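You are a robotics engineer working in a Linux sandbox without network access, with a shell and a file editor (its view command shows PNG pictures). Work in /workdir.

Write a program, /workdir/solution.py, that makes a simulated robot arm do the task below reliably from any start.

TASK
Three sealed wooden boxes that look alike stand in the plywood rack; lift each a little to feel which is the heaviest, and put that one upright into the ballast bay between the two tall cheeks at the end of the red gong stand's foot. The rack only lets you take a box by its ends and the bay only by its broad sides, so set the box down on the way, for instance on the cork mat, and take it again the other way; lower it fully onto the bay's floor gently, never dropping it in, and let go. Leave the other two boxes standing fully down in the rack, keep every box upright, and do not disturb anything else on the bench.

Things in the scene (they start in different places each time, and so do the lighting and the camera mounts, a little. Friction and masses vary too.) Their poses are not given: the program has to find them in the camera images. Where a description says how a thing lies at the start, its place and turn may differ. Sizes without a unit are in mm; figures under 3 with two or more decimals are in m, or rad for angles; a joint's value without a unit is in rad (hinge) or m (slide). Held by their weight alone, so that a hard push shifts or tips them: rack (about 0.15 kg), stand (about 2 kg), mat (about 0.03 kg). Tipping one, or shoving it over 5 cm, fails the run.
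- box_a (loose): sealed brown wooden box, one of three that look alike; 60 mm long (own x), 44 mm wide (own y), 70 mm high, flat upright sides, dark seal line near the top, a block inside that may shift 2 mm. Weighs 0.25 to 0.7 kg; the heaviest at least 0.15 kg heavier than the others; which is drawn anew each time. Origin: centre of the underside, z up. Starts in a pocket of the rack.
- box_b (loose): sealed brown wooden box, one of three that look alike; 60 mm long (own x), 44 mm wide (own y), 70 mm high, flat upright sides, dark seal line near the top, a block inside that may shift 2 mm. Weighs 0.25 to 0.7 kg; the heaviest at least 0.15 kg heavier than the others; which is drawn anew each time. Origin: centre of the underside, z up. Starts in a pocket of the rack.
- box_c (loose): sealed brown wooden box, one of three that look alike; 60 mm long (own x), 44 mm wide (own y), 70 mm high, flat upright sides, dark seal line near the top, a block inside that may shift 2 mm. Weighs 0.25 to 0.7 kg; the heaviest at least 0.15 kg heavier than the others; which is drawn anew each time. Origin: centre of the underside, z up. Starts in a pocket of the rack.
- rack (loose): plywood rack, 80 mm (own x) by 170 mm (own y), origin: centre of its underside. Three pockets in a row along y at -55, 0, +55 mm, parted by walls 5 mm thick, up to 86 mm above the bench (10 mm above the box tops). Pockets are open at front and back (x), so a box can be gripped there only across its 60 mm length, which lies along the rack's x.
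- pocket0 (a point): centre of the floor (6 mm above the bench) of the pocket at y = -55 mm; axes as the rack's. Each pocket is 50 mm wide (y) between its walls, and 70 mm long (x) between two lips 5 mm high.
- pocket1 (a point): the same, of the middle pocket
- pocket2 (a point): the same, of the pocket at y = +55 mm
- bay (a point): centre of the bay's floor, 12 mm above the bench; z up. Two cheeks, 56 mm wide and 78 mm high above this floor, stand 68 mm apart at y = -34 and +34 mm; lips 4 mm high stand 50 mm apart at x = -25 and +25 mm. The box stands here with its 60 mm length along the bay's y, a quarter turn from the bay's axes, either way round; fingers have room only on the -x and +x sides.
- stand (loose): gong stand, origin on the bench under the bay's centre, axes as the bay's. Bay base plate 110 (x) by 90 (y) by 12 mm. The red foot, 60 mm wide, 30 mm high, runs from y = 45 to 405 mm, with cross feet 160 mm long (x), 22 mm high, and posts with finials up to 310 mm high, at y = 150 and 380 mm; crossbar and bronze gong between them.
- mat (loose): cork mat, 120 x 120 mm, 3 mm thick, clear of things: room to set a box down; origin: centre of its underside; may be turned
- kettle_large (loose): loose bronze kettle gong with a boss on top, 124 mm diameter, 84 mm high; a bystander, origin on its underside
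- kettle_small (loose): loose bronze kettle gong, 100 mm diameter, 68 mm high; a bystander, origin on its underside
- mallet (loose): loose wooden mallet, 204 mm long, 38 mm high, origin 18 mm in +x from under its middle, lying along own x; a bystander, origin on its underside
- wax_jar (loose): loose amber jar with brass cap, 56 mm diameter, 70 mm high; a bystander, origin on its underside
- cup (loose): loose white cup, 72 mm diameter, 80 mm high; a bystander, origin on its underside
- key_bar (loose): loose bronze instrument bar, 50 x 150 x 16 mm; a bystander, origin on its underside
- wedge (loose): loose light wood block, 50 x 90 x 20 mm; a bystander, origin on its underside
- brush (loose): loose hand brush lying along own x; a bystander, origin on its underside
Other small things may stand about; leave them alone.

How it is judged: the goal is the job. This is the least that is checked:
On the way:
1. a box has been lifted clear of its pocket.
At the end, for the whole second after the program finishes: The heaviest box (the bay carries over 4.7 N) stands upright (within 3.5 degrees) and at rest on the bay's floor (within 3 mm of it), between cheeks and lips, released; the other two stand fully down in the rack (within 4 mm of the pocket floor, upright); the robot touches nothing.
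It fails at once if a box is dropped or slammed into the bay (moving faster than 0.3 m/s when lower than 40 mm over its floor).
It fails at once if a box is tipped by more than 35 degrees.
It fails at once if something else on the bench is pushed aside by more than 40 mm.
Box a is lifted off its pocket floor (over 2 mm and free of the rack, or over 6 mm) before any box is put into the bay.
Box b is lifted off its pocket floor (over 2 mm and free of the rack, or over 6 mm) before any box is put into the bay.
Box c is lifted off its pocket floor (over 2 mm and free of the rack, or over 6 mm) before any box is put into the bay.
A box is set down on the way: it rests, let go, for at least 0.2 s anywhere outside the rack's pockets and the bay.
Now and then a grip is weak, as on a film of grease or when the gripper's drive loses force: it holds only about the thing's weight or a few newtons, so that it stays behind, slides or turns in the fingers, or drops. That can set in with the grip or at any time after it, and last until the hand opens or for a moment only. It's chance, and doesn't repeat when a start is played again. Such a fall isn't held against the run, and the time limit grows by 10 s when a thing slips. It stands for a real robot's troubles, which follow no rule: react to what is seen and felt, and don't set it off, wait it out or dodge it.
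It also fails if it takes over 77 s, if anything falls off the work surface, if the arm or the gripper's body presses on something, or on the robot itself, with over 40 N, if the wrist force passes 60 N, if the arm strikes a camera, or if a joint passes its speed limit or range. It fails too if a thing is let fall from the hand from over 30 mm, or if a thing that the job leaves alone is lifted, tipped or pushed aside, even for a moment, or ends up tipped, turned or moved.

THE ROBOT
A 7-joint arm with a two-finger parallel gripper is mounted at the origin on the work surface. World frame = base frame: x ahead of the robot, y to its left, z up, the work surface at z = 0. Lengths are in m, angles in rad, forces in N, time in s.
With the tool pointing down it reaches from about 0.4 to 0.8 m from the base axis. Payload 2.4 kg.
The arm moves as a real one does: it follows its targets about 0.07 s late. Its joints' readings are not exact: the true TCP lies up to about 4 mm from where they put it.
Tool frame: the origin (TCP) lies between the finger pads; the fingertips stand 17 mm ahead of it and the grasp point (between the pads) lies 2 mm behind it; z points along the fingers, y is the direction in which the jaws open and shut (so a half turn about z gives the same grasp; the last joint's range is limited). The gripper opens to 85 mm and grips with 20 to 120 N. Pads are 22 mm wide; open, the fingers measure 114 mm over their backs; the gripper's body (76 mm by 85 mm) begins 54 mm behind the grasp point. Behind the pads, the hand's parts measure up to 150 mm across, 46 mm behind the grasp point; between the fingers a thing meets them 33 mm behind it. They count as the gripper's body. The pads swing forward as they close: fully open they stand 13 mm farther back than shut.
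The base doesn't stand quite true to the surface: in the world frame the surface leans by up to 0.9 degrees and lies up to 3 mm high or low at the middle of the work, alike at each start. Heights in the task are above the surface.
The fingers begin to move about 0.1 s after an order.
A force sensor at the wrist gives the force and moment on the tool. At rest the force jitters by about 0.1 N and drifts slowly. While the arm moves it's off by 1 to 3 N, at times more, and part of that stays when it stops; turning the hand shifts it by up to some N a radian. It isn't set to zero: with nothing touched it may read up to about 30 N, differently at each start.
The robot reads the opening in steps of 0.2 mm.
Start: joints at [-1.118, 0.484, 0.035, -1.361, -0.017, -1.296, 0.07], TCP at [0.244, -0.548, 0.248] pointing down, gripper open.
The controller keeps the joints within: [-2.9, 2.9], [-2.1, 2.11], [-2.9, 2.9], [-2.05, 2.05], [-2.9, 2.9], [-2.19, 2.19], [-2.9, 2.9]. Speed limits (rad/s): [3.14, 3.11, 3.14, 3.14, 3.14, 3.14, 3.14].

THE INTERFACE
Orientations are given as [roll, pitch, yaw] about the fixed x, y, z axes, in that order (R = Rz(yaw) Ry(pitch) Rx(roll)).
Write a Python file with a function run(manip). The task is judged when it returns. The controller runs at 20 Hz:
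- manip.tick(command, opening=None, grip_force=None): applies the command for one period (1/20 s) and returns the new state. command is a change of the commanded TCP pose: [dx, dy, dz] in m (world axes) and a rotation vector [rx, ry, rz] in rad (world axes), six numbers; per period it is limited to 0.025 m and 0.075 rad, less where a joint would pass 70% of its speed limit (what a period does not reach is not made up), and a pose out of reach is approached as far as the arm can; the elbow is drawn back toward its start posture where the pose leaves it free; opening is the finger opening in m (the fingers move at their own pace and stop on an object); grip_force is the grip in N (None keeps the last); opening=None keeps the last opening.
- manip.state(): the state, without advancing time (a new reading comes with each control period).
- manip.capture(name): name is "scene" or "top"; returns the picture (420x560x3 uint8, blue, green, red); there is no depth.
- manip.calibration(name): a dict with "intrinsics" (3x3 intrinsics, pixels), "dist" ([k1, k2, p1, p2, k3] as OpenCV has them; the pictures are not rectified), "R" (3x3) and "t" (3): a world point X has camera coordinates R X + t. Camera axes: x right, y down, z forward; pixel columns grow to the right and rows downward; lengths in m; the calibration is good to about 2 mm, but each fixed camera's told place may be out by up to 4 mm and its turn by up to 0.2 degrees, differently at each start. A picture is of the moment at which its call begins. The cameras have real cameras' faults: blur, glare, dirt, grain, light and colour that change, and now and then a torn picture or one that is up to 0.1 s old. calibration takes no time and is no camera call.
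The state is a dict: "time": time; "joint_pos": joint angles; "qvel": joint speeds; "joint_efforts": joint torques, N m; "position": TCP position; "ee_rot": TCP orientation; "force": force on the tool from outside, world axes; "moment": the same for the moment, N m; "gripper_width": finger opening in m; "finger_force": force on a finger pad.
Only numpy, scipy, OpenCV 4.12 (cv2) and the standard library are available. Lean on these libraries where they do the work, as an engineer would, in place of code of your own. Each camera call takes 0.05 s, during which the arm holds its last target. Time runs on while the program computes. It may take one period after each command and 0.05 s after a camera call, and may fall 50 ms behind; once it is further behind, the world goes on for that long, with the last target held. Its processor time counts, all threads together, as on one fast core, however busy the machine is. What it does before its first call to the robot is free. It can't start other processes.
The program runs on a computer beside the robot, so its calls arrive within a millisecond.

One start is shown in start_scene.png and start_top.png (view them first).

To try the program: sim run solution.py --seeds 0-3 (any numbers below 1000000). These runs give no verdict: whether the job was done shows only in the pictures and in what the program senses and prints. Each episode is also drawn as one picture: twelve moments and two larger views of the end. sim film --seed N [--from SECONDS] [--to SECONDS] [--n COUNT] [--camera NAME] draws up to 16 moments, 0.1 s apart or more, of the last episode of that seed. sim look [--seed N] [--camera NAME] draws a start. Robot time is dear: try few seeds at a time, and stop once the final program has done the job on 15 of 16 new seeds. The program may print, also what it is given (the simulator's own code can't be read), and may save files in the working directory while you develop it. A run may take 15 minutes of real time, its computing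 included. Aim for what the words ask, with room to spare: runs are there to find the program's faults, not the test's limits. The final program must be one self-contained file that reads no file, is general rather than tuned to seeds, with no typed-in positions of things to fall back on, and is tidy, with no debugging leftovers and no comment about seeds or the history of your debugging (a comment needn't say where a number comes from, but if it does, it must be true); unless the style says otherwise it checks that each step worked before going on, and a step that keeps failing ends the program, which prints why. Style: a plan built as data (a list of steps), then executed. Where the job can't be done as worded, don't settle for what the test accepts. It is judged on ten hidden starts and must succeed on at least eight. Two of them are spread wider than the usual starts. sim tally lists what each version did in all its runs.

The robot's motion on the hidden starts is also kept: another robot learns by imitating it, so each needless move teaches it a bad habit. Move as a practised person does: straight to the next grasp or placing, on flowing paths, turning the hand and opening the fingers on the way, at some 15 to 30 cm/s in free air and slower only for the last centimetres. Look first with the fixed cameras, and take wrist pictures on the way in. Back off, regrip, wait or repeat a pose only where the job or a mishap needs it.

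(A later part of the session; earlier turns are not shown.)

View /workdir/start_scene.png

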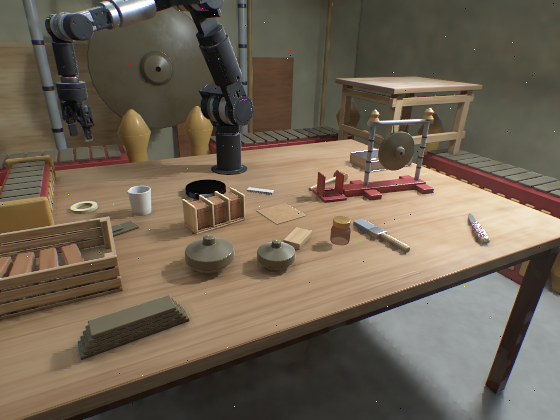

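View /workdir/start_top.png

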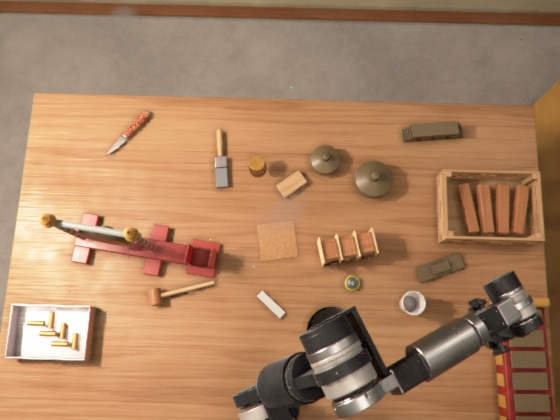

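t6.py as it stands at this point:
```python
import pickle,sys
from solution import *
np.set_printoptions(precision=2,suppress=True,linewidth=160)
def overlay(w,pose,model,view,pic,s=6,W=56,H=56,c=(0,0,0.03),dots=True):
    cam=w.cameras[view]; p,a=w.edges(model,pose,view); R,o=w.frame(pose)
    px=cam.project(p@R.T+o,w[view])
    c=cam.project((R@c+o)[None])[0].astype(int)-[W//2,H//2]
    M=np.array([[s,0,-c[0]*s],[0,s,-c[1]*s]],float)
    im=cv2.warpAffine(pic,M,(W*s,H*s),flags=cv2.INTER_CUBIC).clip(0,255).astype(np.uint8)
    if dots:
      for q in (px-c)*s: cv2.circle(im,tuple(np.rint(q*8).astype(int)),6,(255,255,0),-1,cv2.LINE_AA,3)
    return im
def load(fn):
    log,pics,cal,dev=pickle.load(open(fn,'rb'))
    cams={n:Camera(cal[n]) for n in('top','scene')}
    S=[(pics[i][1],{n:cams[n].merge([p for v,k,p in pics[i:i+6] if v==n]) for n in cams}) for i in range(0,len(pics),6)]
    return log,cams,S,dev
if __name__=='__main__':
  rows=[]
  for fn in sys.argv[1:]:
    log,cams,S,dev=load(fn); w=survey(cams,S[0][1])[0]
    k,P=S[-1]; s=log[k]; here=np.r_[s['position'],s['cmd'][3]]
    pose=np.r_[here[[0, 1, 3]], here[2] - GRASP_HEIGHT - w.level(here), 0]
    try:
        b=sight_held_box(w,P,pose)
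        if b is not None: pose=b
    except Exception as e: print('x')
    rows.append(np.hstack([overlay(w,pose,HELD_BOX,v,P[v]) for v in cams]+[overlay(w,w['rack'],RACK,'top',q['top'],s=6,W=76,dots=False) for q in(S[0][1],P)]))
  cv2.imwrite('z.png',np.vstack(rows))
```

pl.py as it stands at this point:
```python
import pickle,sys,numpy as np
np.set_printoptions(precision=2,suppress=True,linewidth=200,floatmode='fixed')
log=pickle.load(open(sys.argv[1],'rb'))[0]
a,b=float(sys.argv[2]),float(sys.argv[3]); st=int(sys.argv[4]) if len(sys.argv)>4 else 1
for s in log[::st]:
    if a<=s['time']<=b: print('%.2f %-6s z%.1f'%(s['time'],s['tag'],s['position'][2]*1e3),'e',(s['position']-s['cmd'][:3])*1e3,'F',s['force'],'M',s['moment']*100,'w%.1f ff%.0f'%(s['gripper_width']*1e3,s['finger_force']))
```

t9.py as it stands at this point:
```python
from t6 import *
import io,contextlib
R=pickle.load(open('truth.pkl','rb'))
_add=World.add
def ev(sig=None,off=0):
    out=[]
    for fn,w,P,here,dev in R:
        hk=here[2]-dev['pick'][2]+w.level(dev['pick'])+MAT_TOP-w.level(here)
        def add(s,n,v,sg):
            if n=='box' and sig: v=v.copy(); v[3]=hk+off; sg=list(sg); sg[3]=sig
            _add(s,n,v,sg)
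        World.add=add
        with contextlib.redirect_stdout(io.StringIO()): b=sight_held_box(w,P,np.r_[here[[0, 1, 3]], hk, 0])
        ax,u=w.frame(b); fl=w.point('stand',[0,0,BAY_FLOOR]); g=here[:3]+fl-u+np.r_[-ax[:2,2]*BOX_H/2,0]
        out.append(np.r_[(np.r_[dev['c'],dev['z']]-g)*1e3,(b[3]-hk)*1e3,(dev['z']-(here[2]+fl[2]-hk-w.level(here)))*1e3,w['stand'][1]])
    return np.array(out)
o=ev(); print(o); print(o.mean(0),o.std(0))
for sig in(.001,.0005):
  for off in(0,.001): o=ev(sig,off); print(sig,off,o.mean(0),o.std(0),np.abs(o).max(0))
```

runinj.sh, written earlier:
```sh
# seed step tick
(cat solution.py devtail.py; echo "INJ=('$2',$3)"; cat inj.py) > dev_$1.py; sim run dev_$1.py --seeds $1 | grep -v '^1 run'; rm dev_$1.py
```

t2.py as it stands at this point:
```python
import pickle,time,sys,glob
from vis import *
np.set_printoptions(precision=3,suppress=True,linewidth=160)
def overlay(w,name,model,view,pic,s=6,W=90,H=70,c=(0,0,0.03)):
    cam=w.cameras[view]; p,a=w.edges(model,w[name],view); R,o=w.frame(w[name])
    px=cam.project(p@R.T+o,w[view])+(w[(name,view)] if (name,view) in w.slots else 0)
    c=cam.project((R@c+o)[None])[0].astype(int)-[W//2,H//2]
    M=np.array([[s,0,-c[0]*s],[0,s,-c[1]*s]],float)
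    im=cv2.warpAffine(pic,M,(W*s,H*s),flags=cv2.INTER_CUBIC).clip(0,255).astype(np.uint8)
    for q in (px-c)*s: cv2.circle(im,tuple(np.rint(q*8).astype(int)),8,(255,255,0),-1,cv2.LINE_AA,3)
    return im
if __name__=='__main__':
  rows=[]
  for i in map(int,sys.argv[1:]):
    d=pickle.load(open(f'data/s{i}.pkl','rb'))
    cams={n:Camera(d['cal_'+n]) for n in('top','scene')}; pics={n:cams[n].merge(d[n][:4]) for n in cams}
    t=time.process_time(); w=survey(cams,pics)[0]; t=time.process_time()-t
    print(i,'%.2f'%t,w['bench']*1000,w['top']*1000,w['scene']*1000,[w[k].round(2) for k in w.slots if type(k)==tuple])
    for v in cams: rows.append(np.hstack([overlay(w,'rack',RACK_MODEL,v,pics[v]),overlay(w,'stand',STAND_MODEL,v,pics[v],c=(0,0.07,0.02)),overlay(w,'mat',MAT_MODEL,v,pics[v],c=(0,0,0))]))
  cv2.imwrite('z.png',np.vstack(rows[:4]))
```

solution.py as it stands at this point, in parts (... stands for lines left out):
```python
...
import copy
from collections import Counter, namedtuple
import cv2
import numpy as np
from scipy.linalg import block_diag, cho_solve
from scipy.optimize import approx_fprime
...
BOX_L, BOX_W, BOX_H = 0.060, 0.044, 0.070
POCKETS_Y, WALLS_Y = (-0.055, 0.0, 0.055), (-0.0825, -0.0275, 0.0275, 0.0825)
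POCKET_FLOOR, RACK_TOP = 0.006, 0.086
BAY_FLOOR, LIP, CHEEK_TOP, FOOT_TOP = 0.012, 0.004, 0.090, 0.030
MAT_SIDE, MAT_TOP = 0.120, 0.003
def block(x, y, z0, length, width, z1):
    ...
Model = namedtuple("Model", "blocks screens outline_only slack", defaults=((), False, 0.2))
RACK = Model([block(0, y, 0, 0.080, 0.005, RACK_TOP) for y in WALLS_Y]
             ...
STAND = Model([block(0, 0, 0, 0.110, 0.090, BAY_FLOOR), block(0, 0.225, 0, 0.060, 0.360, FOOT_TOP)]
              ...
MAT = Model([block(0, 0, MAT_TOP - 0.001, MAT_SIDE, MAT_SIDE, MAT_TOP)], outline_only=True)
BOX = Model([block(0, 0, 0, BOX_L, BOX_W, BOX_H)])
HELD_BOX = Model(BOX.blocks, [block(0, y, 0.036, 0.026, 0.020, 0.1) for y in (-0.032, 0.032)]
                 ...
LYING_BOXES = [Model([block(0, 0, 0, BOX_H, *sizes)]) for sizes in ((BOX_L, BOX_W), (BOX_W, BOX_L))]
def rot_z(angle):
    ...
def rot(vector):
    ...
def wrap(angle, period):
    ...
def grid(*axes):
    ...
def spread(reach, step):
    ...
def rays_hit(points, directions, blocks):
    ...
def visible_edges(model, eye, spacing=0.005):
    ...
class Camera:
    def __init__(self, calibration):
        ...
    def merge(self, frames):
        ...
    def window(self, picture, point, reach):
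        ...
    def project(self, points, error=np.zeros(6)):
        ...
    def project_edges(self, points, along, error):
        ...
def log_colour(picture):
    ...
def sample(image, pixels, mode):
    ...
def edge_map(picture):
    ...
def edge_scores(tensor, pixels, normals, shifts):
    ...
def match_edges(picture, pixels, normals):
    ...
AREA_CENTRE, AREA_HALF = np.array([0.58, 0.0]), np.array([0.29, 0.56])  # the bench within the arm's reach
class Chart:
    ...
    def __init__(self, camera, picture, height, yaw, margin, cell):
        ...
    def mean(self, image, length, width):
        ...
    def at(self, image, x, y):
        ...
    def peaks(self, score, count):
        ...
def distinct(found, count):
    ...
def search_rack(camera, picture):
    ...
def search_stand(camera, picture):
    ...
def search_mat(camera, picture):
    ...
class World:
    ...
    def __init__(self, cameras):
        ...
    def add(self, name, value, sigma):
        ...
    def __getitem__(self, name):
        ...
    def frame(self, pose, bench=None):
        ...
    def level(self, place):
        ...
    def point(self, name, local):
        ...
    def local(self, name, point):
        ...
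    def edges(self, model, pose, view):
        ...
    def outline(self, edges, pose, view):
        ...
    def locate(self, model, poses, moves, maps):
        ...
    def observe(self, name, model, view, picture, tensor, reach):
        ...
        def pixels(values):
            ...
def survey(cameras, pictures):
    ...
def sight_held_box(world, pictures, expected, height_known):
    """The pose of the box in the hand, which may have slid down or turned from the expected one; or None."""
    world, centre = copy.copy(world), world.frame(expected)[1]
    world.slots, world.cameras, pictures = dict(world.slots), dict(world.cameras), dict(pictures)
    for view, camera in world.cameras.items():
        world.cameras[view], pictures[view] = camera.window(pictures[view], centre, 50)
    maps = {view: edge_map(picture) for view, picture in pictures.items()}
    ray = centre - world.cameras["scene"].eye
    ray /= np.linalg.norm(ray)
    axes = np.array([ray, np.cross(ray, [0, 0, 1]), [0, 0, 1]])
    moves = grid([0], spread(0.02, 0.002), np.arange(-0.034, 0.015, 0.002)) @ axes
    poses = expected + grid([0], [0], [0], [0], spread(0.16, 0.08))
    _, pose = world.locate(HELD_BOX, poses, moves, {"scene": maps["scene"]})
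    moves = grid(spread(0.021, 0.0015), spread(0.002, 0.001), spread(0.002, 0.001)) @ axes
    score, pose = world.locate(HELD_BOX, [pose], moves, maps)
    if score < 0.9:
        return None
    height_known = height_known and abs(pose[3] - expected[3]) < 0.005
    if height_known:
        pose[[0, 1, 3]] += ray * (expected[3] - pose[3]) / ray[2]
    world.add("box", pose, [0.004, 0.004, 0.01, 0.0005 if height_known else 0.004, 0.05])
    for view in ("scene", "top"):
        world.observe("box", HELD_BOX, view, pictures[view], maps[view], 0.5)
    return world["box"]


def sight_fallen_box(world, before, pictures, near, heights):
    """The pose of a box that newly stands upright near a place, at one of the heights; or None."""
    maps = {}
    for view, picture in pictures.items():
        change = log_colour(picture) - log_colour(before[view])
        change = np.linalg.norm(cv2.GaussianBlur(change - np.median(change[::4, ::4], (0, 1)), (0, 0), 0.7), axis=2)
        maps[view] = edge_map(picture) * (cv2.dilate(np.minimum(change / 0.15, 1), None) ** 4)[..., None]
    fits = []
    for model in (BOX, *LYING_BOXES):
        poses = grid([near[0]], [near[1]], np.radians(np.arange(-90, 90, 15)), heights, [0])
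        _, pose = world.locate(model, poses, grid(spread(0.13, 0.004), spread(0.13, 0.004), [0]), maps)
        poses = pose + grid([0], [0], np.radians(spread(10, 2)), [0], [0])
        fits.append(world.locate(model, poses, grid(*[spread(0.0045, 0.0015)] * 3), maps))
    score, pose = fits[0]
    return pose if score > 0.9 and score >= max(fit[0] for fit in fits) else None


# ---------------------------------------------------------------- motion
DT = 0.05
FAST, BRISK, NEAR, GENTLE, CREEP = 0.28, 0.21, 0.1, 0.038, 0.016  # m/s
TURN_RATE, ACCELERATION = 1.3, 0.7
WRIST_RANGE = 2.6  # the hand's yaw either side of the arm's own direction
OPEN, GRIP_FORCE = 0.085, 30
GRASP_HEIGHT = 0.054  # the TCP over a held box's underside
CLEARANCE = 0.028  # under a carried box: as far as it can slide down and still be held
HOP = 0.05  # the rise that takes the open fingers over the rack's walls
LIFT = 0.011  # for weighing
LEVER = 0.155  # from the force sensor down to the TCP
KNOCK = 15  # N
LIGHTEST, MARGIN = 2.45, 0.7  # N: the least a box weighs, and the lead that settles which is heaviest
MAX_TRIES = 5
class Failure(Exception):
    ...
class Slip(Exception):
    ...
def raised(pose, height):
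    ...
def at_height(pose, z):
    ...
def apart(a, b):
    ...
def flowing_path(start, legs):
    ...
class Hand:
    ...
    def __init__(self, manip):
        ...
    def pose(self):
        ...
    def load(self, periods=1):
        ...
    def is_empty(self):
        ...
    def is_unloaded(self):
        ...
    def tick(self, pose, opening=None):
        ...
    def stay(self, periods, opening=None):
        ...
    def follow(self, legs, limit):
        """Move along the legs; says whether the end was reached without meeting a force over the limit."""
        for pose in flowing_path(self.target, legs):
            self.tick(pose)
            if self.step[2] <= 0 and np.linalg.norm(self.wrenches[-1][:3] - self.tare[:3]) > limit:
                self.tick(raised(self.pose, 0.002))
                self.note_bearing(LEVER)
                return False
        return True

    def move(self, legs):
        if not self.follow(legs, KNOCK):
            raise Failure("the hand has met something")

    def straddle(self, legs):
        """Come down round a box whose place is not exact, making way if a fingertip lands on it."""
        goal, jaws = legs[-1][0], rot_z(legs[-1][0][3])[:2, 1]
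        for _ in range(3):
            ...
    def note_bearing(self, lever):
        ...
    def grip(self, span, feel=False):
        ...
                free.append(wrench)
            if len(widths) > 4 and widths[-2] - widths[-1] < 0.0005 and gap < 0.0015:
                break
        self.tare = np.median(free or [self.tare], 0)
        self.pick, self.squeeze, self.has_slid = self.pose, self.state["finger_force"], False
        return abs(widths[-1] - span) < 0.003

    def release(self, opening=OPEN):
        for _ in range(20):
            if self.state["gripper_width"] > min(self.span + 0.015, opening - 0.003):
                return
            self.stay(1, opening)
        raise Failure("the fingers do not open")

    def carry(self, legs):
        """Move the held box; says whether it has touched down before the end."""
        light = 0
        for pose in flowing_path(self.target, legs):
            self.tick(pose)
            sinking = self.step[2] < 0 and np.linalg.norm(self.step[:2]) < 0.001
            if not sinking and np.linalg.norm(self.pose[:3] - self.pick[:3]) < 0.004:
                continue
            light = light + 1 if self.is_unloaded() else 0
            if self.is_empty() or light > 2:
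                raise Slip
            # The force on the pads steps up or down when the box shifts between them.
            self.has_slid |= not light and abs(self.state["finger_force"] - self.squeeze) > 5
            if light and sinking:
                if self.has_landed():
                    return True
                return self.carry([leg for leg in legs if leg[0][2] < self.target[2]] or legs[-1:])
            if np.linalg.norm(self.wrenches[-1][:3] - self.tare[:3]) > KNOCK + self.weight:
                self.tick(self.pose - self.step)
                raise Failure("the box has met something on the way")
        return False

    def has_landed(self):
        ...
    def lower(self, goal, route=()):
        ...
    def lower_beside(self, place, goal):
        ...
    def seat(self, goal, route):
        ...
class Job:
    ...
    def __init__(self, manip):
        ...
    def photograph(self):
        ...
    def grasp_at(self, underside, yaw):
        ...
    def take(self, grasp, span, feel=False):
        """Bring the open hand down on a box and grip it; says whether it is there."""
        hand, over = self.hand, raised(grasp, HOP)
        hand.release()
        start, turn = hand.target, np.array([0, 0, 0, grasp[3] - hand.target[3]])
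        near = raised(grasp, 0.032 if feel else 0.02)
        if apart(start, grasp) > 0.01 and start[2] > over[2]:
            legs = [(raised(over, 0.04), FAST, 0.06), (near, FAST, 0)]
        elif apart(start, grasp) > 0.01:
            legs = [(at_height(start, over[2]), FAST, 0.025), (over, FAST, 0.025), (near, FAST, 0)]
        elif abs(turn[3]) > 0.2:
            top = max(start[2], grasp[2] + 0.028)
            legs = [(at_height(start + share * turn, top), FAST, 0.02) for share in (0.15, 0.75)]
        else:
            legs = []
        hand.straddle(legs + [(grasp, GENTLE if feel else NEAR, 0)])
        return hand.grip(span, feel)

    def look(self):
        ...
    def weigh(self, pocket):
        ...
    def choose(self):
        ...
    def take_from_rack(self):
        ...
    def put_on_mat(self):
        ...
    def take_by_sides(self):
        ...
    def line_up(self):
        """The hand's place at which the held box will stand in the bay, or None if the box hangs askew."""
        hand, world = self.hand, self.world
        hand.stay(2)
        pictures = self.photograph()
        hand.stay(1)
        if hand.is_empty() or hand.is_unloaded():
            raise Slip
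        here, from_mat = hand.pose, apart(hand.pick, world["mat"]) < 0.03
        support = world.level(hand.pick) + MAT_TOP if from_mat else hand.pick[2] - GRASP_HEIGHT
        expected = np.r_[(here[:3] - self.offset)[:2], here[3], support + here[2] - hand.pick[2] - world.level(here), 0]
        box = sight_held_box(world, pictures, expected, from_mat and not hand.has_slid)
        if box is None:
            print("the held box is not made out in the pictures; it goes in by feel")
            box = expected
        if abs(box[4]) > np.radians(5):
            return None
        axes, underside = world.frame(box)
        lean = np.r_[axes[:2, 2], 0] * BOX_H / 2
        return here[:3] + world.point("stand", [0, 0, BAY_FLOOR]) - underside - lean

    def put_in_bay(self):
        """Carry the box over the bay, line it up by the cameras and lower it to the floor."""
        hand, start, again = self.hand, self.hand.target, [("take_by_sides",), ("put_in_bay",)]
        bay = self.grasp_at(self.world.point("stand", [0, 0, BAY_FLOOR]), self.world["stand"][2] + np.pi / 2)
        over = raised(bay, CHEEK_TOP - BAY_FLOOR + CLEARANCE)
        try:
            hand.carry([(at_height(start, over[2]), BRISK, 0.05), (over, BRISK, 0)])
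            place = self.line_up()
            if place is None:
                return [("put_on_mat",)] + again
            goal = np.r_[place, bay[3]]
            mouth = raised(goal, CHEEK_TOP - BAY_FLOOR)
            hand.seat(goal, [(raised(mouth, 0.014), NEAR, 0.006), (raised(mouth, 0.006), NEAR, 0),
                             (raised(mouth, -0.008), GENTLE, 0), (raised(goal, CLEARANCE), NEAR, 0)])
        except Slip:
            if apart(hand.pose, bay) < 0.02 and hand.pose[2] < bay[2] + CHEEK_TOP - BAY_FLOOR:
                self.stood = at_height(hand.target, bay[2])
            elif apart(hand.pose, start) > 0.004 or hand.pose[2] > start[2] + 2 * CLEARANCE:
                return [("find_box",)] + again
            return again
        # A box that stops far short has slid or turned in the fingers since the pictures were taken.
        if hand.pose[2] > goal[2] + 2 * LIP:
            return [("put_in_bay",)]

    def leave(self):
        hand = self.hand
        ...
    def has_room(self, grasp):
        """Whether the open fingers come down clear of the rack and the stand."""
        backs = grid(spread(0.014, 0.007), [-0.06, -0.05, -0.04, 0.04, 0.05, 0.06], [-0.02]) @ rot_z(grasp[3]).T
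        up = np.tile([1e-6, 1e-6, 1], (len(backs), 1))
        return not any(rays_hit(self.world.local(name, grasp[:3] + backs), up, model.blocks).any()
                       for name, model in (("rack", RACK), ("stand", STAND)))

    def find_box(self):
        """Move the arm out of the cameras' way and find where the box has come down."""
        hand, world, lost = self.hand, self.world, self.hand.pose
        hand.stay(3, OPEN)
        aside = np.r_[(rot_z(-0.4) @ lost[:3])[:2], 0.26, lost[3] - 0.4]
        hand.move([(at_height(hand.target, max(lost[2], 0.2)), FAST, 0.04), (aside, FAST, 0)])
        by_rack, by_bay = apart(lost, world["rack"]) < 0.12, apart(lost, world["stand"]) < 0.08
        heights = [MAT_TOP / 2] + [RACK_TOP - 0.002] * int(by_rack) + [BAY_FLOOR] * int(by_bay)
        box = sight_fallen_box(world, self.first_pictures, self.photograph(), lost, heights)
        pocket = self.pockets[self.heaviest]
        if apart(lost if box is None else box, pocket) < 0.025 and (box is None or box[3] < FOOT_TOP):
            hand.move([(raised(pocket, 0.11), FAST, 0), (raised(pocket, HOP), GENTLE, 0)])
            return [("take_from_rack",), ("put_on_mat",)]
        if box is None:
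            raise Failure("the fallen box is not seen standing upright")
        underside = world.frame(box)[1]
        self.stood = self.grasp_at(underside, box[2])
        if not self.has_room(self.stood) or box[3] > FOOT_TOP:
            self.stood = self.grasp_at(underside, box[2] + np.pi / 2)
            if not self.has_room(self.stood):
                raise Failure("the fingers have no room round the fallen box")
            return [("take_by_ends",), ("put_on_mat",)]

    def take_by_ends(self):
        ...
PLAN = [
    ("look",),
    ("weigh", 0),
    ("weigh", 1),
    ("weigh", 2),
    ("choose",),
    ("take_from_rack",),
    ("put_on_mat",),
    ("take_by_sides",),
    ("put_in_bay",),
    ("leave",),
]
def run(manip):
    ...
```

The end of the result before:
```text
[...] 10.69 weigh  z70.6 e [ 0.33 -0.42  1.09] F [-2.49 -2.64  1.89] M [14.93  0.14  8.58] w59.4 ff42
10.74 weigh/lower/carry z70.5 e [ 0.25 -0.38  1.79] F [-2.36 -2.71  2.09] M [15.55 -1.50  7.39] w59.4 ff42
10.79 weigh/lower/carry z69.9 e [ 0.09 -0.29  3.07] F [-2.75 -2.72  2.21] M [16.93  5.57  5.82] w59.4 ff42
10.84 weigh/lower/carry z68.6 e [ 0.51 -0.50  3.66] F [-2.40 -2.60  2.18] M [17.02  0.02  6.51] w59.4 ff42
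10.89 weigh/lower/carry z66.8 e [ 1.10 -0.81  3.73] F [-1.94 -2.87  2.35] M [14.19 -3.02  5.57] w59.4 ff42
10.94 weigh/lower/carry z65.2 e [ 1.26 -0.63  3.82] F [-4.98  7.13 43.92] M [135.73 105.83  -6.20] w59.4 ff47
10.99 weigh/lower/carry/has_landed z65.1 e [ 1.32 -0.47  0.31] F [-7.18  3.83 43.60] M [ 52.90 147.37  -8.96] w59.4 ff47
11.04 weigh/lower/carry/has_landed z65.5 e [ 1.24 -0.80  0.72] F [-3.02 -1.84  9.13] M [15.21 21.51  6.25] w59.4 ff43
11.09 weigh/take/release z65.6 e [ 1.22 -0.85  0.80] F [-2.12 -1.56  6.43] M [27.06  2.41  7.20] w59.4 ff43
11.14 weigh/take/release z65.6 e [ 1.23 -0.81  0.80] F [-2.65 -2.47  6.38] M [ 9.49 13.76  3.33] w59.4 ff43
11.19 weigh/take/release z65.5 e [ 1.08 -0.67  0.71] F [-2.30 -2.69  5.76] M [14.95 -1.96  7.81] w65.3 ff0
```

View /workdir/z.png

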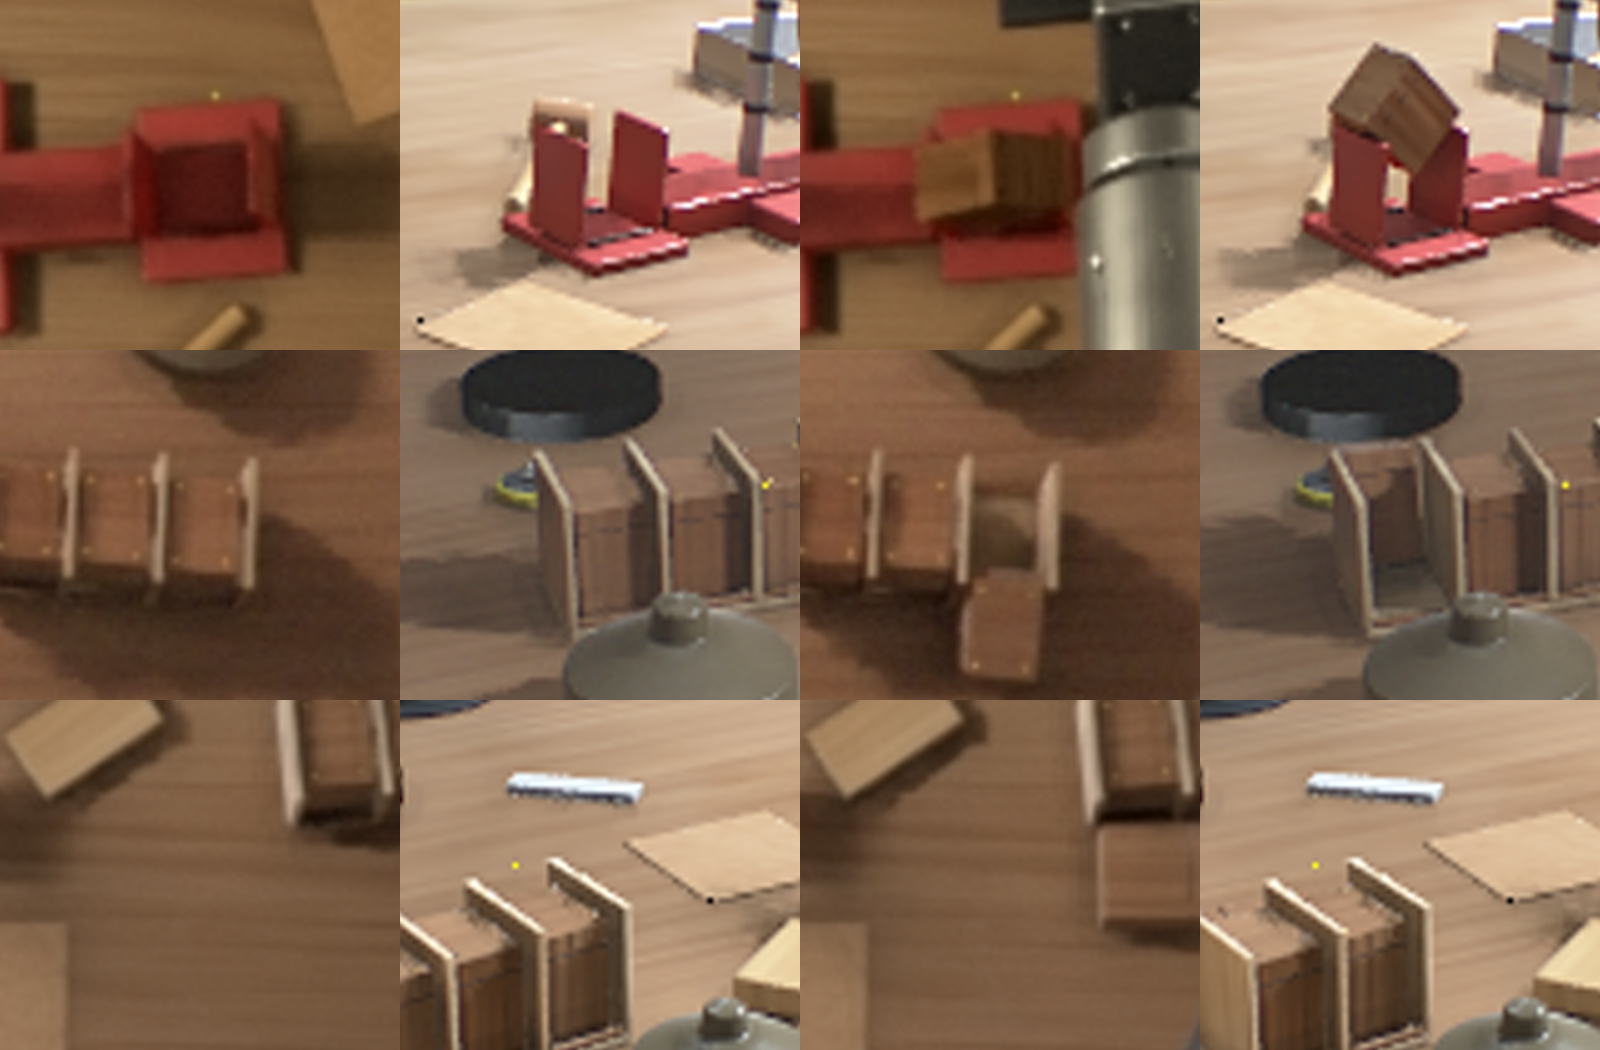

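```bash
cd /workdir; python3 - <<'E'
s=open('solution.py').read()
def rep(a,b):
    global s
    assert a in s,a
    s=s.replace(a,b)
def between(a,b,new):
    global s
    i=s.index(a); j=s.index(b,i); s=s[:i]+new+s[j:]
rep("0.1, 0.038, 0.016","0.1, 0.031, 0.015")
between('        light = 0\n','            if np.linalg.norm(self.wrenches[-1][:3] - self.tare[:3]) > KNOCK + self','''        for pose in flowing_path(self.target, legs):
            self.tick(pose)
            sinking = self.step[2] < 0 and np.linalg.norm(self.step[:2]) < 0.001
            if not sinking and np.linalg.norm(self.pose[:3] - self.pick[:3]) < 0.004:
                continue
            if self.is_empty():
                raise Slip
            if sinking and self.is_unloaded():
                rest = [leg for leg in legs if leg[0][2] < self.pose[2]] or legs[-1:]
                return self.has_landed() or self.carry(rest)
            # The force on the pads steps up or down when the box shifts between them.
            self.has_slid |= abs(self.state["finger_force"] - self.squeeze) > 5
''')
rep('''        if hand.is_empty() or hand.is_unloaded():
            raise Slip''','''        if hand.is_empty():
            raise Slip''')
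between('        near = raised(grasp, 0.032 if feel','        if apart(start, grasp) > 0.01 and','''        # A hand that is high over the spot has just lost the box there, which may have shifted as it fell.
        feel = feel or (apart(start, grasp) <= 0.01 and start[2] > grasp[2] + CLEARANCE)
        near = raised(grasp, 0.030 if feel else 0.02)
''')
rep('''        else:
            legs = []
        hand.straddle''','''        else:
            legs = [(near, NEAR, 0)] if start[2] > near[2] else []
        hand.straddle''')
rep('''    """The pose of a box that newly stands upright near a place, at one of the heights; or None."""''','''    """The pose of a box newly seen near a place, at one of the heights (or None), and whether it is upright."""''')
between('    score, pose = fits[0]','\n\n# ---','''    best, pose = max(fits, key=lambda fit: fit[0])
    if best < 0.9:
        return None, False
    return (fits[0][1], True) if fits[0][0] > best - 0.03 else (pose, False)
''')
rep("box = sight_fallen_box(","box, upright = sight_fallen_box(")
rep('''        if box is None:
            raise Failure("the fallen''','''        if not upright:
            raise Failure("the fallen''')
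rep('''up, model.blocks).any()
                       for name, model in (("rack", RACK), ("stand", STAND)))''','''up, blocks).any()
                       for name, blocks in (("rack", RACK.blocks[:len(WALLS_Y)]), ("stand", STAND.blocks)))''')
rep("clear of the rack and the stand","clear of the rack's walls and the stand")
rep('''            return [("put_in_bay",)]

''','''            return [("put_in_bay",)]
        print(f"touch-down in the bay {1000 * (hand.pose[2] - goal[2]):+.1f} mm from the floor's expected height")

''')
rep("    def move(self, legs):\n","    def move(self, legs):\n        \"\"\"Move along legs on which nothing should be in the way.\"\"\"\n")
rep("    def release(self, opening=OPEN):\n","    def release(self, opening=OPEN):\n        \"\"\"Open the fingers; returns as soon as they are clear of the box.\"\"\"\n")
open('solution.py','w').write(s)
E
sed -i 's/w=survey(cams,pics)\[0\]/w=survey(cams,pics)[0]/' t2.py; bash runinj.sh 25 put_on_mat 7 > o_25.txt & bash runinj.sh 27 put_in_bay 9 > o_26.txt & bash runinj.sh 28 seat 24 > o_24.txt &  wait; cat o_2[456].txt
```

```text
seed 28: ran (27.13 s, 0.93 s of it while the program computed)
  peaks (forces smoothed over 0.04 s; joint_speed as a share of its limit): {'wrist_N': 10.92, 'joint_speed': 0.37}
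  printed:
    weights along the rack (N): [3.71, 3.83, 6.37]
      score 1.13 [0.589 0.259 1.564 0.118 0.   ]
    INJECT [0.596 0.241 0.11  1.564] 20.8833
      corr [ 3.4 -9.5] end-goal [-0.4 -0.6 27.7] slid False
    ('put_in_bay',) has not worked out at 21.1 s; next: [('put_in_bay',)]
      score 1.17 [0.589 0.255 1.564 0.089 0.   ]
      corr [ 3.3 -5.5] end-goal [ 0.2 -0.3  0.5] slid True
    touch-down in the bay +0.5 mm from the floor's expected height
    the heaviest box stands in the bay
    logs/218416013.pkl
seed 28 drawn, picture: /workdir/pics/film_89_28.png
seed 25: ran (36.28 s, 1.93 s of it while the program computed)
  peaks (forces smoothed over 0.04 s; joint_speed as a share of its limit): {'wrist_N': 12.46, 'joint_speed': 0.42}
  printed:
    weights along the rack (N): [6.25, 3.67, 3.53]
    INJECT [ 0.54  -0.236  0.075 -1.634] 14.5
    ('put_on_mat',) has not worked out at 14.9 s; next: [('find_box',)]
      score 0.98 [ 0.537 -0.239 -1.571  0.002  0.   ]
      score 1.01 [ 0.536 -0.239 -1.466  0.006  0.   ]
      score 0.87 [ 0.541 -0.243  0.     0.002  0.   ]
      score 0.92 [ 0.54  -0.24  -0.035  0.006  0.   ]
      score 0.89 [ 0.525 -0.235 -0.262  0.002  0.   ]
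      score 0.90 [ 0.524 -0.237 -0.227  0.006  0.   ]
    ('find_box',) has not worked out at 21.2 s; next: [('take_from_rack',), ('put_on_mat',)]
      score 1.13 [ 0.602  0.209  1.611  0.12  -0.08 ]
      corr [2.9 0.5] end-goal [ 0.  -0.4  1.1] slid False
    touch-down in the bay +1.1 mm from the floor's expected height
    the heaviest box stands in the bay
    logs/218424774.pkl
seed 25 drawn, picture: /workdir/pics/film_90_25.png
seed 27: ran (35.07 s, 1.57 s of it while the program computed)
  peaks (forces smoothed over 0.04 s; joint_speed as a share of its limit): {'wrist_N': 10.74, 'joint_speed': 0.36}
  printed:
    weights along the rack (N): [3.37, 6.07, 3.51]
    INJECT [0.552 0.003 0.093 0.697] 20.1833
    ('put_in_bay',) has not worked out at 20.6 s; next: [('find_box',), ('take_by_sides',), ('put_in_bay',)]
      score 1.14 [0.553 0.022 0.785 0.002 0.   ]
      score 1.19 [0.553 0.024 0.716 0.003 0.   ]
      score 0.87 [ 0.545  0.022 -0.524  0.002  0.   ]
      score 0.98 [ 0.55   0.018 -0.454  0.006  0.   ]
      score 0.90 [0.557 0.022 1.047 0.002 0.   ]
      score 0.97 [0.554 0.022 1.117 0.    0.   ]
      score 1.11 [ 0.484  0.272  1.729  0.117 -0.08 ]
      corr [ 6. -7.] end-goal [-0.4  2.5  0.9] slid False
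    touch-down in the bay +0.9 mm from the floor's expected height
    the heaviest box stands in the bay
    logs/218419159.pkl
seed 27 drawn, picture: /workdir/pics/film_88_27.png
```

```bash
cd /workdir; cat > t11.py <<'E'
from t6 import *
rows=[]
for fn in sys.argv[1:]:
    log,cams,S,dev=load(fn); w=survey(cams,S[0][1])[0]; k,P=S[-1]; s=log[k]; here=np.r_[s['position'],s['cmd'][3]]
    pose=np.r_[here[[0, 1, 3]], here[2] - GRASP_HEIGHT-.001 - w.level(here), 0]
    for hk in(False,True): b=sight_held_box(w,P,pose,hk); print((b-pose)*1e3)
    rows.append(np.hstack([overlay(w,b,HELD_BOX,v,P[v],s=8,W=50,H=50,dots=d) for v in cams for d in(0,1)]))
cv2.imwrite('z.png',np.vstack(rows))
E
python3 t11.py logs/218424774.pkl logs/218419159.pkl; python3 pl.py logs/218419159.pkl 26 36 | awk 'NR%4==0' | cut -c1-160
```

View /workdir/z.png

```text
[-4.48 -1.59  1.56 -0.08 -6.15]
[-4.15 -1.84  1.44 -0.01 -6.17]
[-10.34  12.18  -4.18  -1.36 -52.39]
[ -6.45   8.8   -3.12   0.07 -53.21]
26.17 take_by_sides/take/grip z56.4 e [0.20 0.61 0.98] F [-7.81 -1.11 13.58] M [14.06 83.29  5.77] w43.7 ff29
26.37 put_in_bay/carry z59.6 e [-2.03 -0.10 -9.70] F [-4.65 -1.26 -4.42] M [-2.59 19.64  0.80] w43.6 ff31
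26.57 put_in_bay/carry z93.4 e [ -1.00  -0.51 -14.13] F [-4.92 -0.60 -2.35] M [-3.66  8.87 -0.40] w43.6 ff31
26.77 put_in_bay/carry z136.5 e [  0.75  -4.71 -12.01] F [-4.13 -0.91 -1.54] M [-6.94  7.21 -0.38] w43.6 ff31
26.97 put_in_bay/carry z167.5 e [  3.79 -13.56  -2.10] F [-4.62 -2.29 -0.89] M [-13.14  10.84  -1.80] w43.6 ff31
27.17 put_in_bay/carry z171.7 e [  3.60 -11.87   1.42] F [-5.43 -1.27 -2.18] M [-0.42 15.02  1.79] w43.6 ff31
27.37 put_in_bay/carry z171.1 e [  3.13 -11.91   0.77] F [-4.25 -1.17 -2.77] M [-0.65 12.80  0.14] w43.6 ff31
27.57 put_in_bay/carry z171.1 e [  3.20 -11.89   0.80] F [-4.31 -1.34 -1.57] M [ 0.21 14.18  2.22] w43.6 ff31
27.77 put_in_bay/carry z171.2 e [  3.15 -11.88   0.83] F [-4.40 -1.26 -2.30] M [ 1.78 12.75  3.59] w43.6 ff31
27.97 put_in_bay/carry z171.5 e [  2.45 -11.36   1.15] F [-4.17 -0.06 -1.69] M [ 1.51 16.64  3.56] w43.6 ff31
28.17 put_in_bay/carry z171.2 e [ 0.14 -2.10  0.92] F [-5.11 -0.54 -2.35] M [ 9.95 17.77  3.20] w43.6 ff31
28.67 put_in_bay/line_up z170.8 e [ 0.19 -0.84  0.44] F [-4.80 -1.69 -1.98] M [-7.13 17.12  0.90] w43.6 ff31
28.87 put_in_bay/seat/lower/carry z166.1 e [-1.56  2.56  6.29] F [-5.37 -0.91 -1.31] M [ 5.38 20.65  3.67] w43.6 ff31
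29.07 put_in_bay/seat/lower/carry z148.9 e [ 0.52 -1.36  1.63] F [-4.82 -1.36 -2.58] M [-6.38 19.20  3.48] w43.6 ff31
29.27 put_in_bay/seat/lower/carry z143.5 e [ 0.40 -0.02  2.47] F [-6.27 -0.08  7.27] M [-10.90  53.08  -3.83] w43.6 ff33
29.47 put_in_bay/seat/lower_beside/move/follow z143.7 e [ 0.22 -0.10 -0.78] F [-3.62 -0.84  1.43] M [-0.56 -7.64  7.01] w43.6 ff32
29.67 put_in_bay/seat/lower_beside/move/follow z145.3 e [-0.17 -1.53 -0.00] F [-4.69 -1.35 -1.75] M [ 0.07 14.51  2.30] w43.6 ff32
29.87 put_in_bay/seat/lower_beside/lower/carry z145.5 e [-0.11 -0.07  0.99] F [-4.79 -0.97 -1.80] M [ 1.20 13.94  3.51] w43.6 ff32
30.07 put_in_bay/seat/lower_beside/lower/carry z142.3 e [ 0.48 -0.22  2.73] F [-5.07 -1.17 -1.75] M [-1.99 16.26  4.14] w43.6 ff32
30.27 put_in_bay/seat/lower_beside/lower/carry z135.8 e [ 0.52 -0.13  2.43] F [-4.57 -1.04 -1.72] M [-0.66 17.62  3.05] w43.6 ff32
30.47 put_in_bay/seat/lower_beside/lower/carry z129.4 e [ 0.23 -0.27  2.19] F [-4.85 -1.01 -2.28] M [ 0.11 15.42  4.57] w43.6 ff31
30.67 put_in_bay/seat/lower_beside/lower/carry z123.2 e [ 0.16 -0.30  2.16] F [-4.94 -1.01 -1.75] M [-1.34 17.07  3.78] w43.6 ff31
30.87 put_in_bay/seat/lower_beside/lower/carry z117.1 e [ 0.13 -0.31  2.14] F [-4.89 -1.13 -1.56] M [-0.49 14.20  3.68] w43.6 ff31
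31.07 put_in_bay/seat/lower_beside/lower/carry z110.9 e [ 0.12 -0.32  2.13] F [-4.89 -1.18 -1.99] M [-0.27 16.79  3.69] w43.6 ff31
31.27 put_in_bay/seat/lower_beside/lower/carry z104.8 e [ 0.11 -0.32  2.12] F [-4.90 -1.36 -1.75] M [-0.99 16.36  3.62] w43.6 ff31
31.47 put_in_bay/seat/lower_beside/lower/carry z98.6 e [ 0.11 -0.32  2.12] F [-5.08 -1.44 -1.58] M [-0.42 15.19  3.76] w43.6 ff31
31.67 put_in_bay/seat/lower_beside/lower/carry z92.5 e [ 0.11 -0.32  2.12] F [-5.11 -1.65 -1.76] M [-0.57 18.37  2.31] w43.6 ff31
31.87 put_in_bay/seat/lower_beside/lower/carry z86.3 e [ 0.11 -0.33  2.12] F [-5.11 -1.34 -1.93] M [-1.57 15.68  3.01] w43.6 ff31
32.07 put_in_bay/seat/lower_beside/lower/carry z80.2 e [ 0.11 -0.32  2.12] F [-5.03 -1.52 -1.83] M [-2.24 14.83  4.36] w43.6 ff31
32.27 put_in_bay/seat/lower_beside/lower/carry z74.0 e [ 0.11 -0.33  2.12] F [-5.16 -1.39 -2.35] M [-0.11 17.53  4.53] w43.6 ff31
32.47 put_in_bay/seat/lower_beside/lower/carry z68.2 e [ 0.03 -0.37  1.20] F [-4.71 -1.38 -2.33] M [-1.74 17.88  4.23] w43.6 ff31
32.67 put_in_bay/seat/lower_beside/lower/carry/has_landed z66.1 e [ 0.08 -0.51  0.38] F [-6.49 -1.71 12.41] M [24.91 70.02  4.52] w43.6 ff33
32.87 leave/release z66.1 e [-0.05 -0.53  0.40] F [-4.71 -1.05  4.39] M [ 0.33 14.74  2.97] w49.6 ff0
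33.07 leave/move/follow z66.6 e [-0.00 -0.50 -2.51] F [-4.77 -1.26  3.73] M [-0.77 14.89  2.11] w69.9 ff0
33.27 leave/move/follow z83.7 e [ -0.74  -0.87 -11.85] F [-5.22 -1.50  3.16] M [-1.39 15.39  2.89] w70.1 ff0
33.47 leave/move/follow z123.9 e [ 0.52 -0.18 -8.60] F [-5.04 -1.56  4.08] M [ 1.09 14.80  3.93] w70.1 ff0
33.67 leave/move/follow z145.7 e [ 0.84  0.06 -0.06] F [-4.77 -1.19  4.48] M [-0.37 15.62  3.11] w70.1 ff0
```

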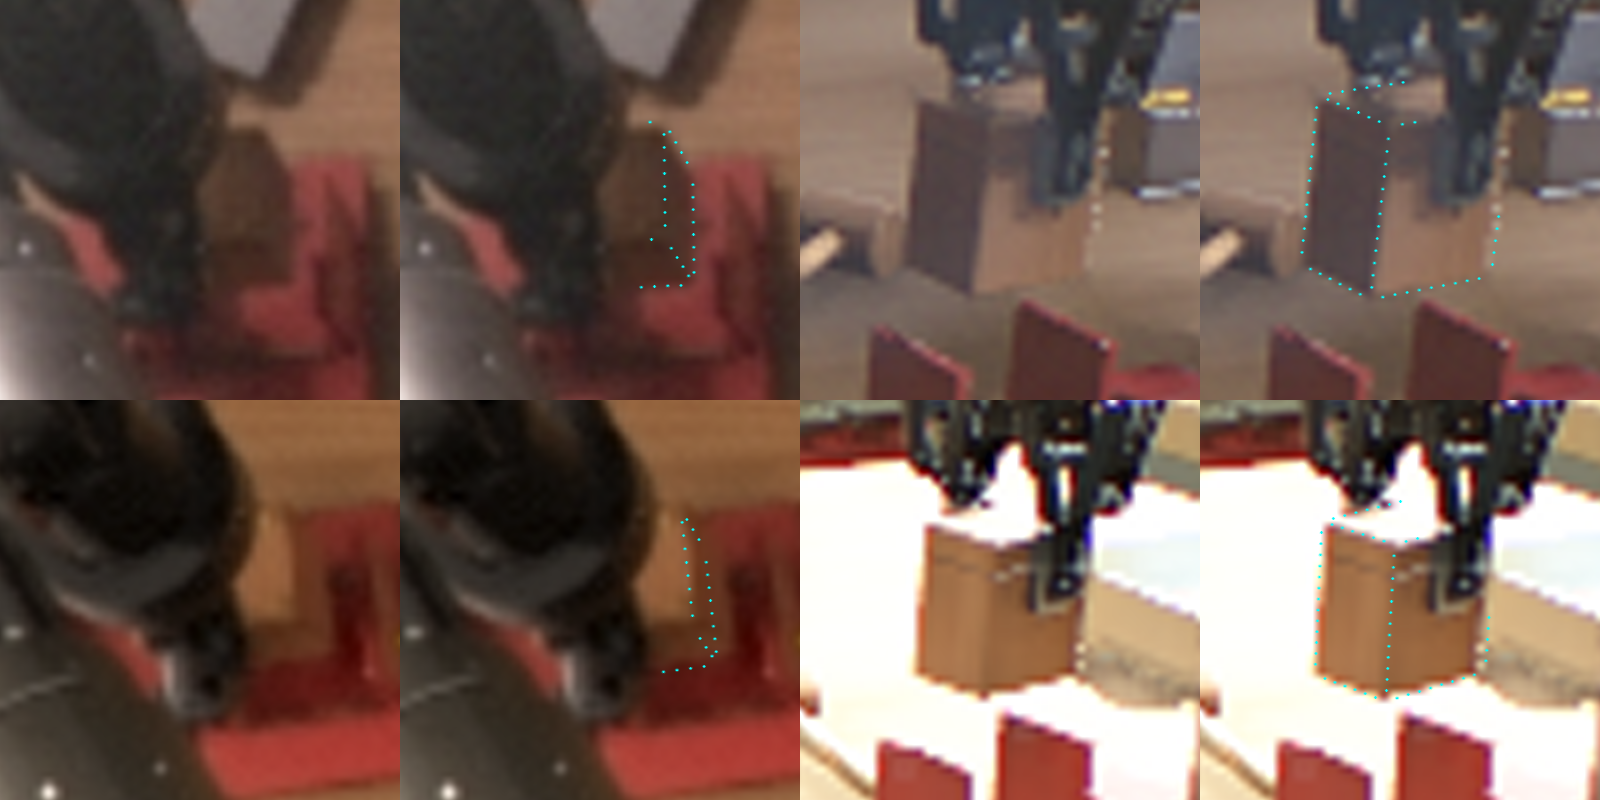

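```bash
cd /workdir; python3 - <<'E'
s=open('solution.py').read()
i=s.index('    moves = grid([0], spread(0.02, 0.002)'); j=s.index('    if score < 0.9:\n        return None\n    height_known')
s=s[:i]+'''    across = grid([0], spread(0.02, 0.002), np.arange(-0.034, 0.015, 0.002)) @ axes
    along = grid(spread(0.021, 0.0015), spread(0.003, 0.001), spread(0.002, 0.001)) @ axes
    tries = []
    for tilt in spread(0.16, 0.08):
        _, pose = world.locate(HELD_BOX, [expected + [0, 0, 0, 0, tilt]], across, {"scene": maps["scene"]})
        tries.append(world.locate(HELD_BOX, [pose], along, maps))
    score, pose = max(tries, key=lambda t: t[0] - 0.4 * abs(t[1][4]))
'''+s[j:]
s=s.replace("0.0005 if height_known else 0.004, 0.05])","0.0005 if height_known else 0.004, 0.03 if pose[4] else 0.01])")
open('solution.py','w').write(s)
E
cat > t9.py <<'E'
from t6 import *
import time
R=pickle.load(open('truth.pkl','rb'))
for known in(True,False):
    out=[]
    for fn,w,P,here,dev in R:
        hk=here[2]-dev['pick'][2]+w.level(dev['pick'])+MAT_TOP-w.level(here)
        t=time.process_time(); b=sight_held_box(w,P,np.r_[here[[0, 1, 3]], hk, 0],known); t=time.process_time()-t
        ax,u=w.frame(b); fl=w.point('stand',[0,0,BAY_FLOOR]); g=here[:3]+fl-u+np.r_[-ax[:2,2]*BOX_H/2,0]
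        out.append(np.r_[(np.r_[dev['c'],dev['z']]-g)*1e3,np.degrees(b[4]),t])
    print(np.array(out))
E
python3 t9.py; python3 t11.py logs/218424774.pkl logs/218419159.pkl logs/218179733.pkl
```

View /workdir/z.png

```text
[[ 1.51  0.44  0.36  0.21  0.07]
 [-3.66  2.9  -0.15  0.06  0.05]
 [-2.46  2.23  0.14  0.03  0.05]
 [-1.01  0.64  0.8  -0.01  0.05]
 [-3.55  3.88 -0.01 -0.22  0.04]
 [-3.17  1.56  0.58  0.35  0.05]
 [ 0.02 -0.02  1.63  0.3   0.05]
 [-5.35  3.07  0.32 -0.08  0.05]
 [-0.49 -0.14  0.76 -0.13  0.05]
 [ 0.04 -0.34  0.74  0.08  0.05]
 [-1.17  0.02 -0.62 -0.06  0.06]
 [ 0.93  0.38  3.56  0.15  0.05]]
[[ 1.83  0.04  1.58  0.12  0.07]
 [ 0.93 -0.6   1.74  0.18  0.06]
 [-0.58  0.8   1.26  0.02  0.06]
 [ 0.06 -0.24  1.45 -0.04  0.07]
 [ 0.66 -0.08  2.18  0.05  0.07]
 [ 1.04 -0.54  2.24  0.39  0.07]
 [ 0.65 -0.43  2.24  0.27  0.07]
 [ 1.84 -1.39  2.72 -0.08  0.07]
 [ 0.53 -0.78  1.4  -0.11  0.07]
 [-0.61  0.24  0.49  0.08  0.07]
 [ 0.7  -1.1   1.05 -0.09  0.07]
 [ 1.9  -0.25  4.57  0.05  0.06]]
[-4.55 -1.65  2.1  -0.18 -1.13]
[-4.2  -1.93  2.03 -0.03 -1.28]
[-2.55  3.   -1.62  0.44  4.2 ]
[-3.46  3.71 -1.79  0.07  4.1 ]
[ 0.58  6.35 -2.56  2.33 -3.45]
[-2.67  8.72 -3.02  0.26  0.59]
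```

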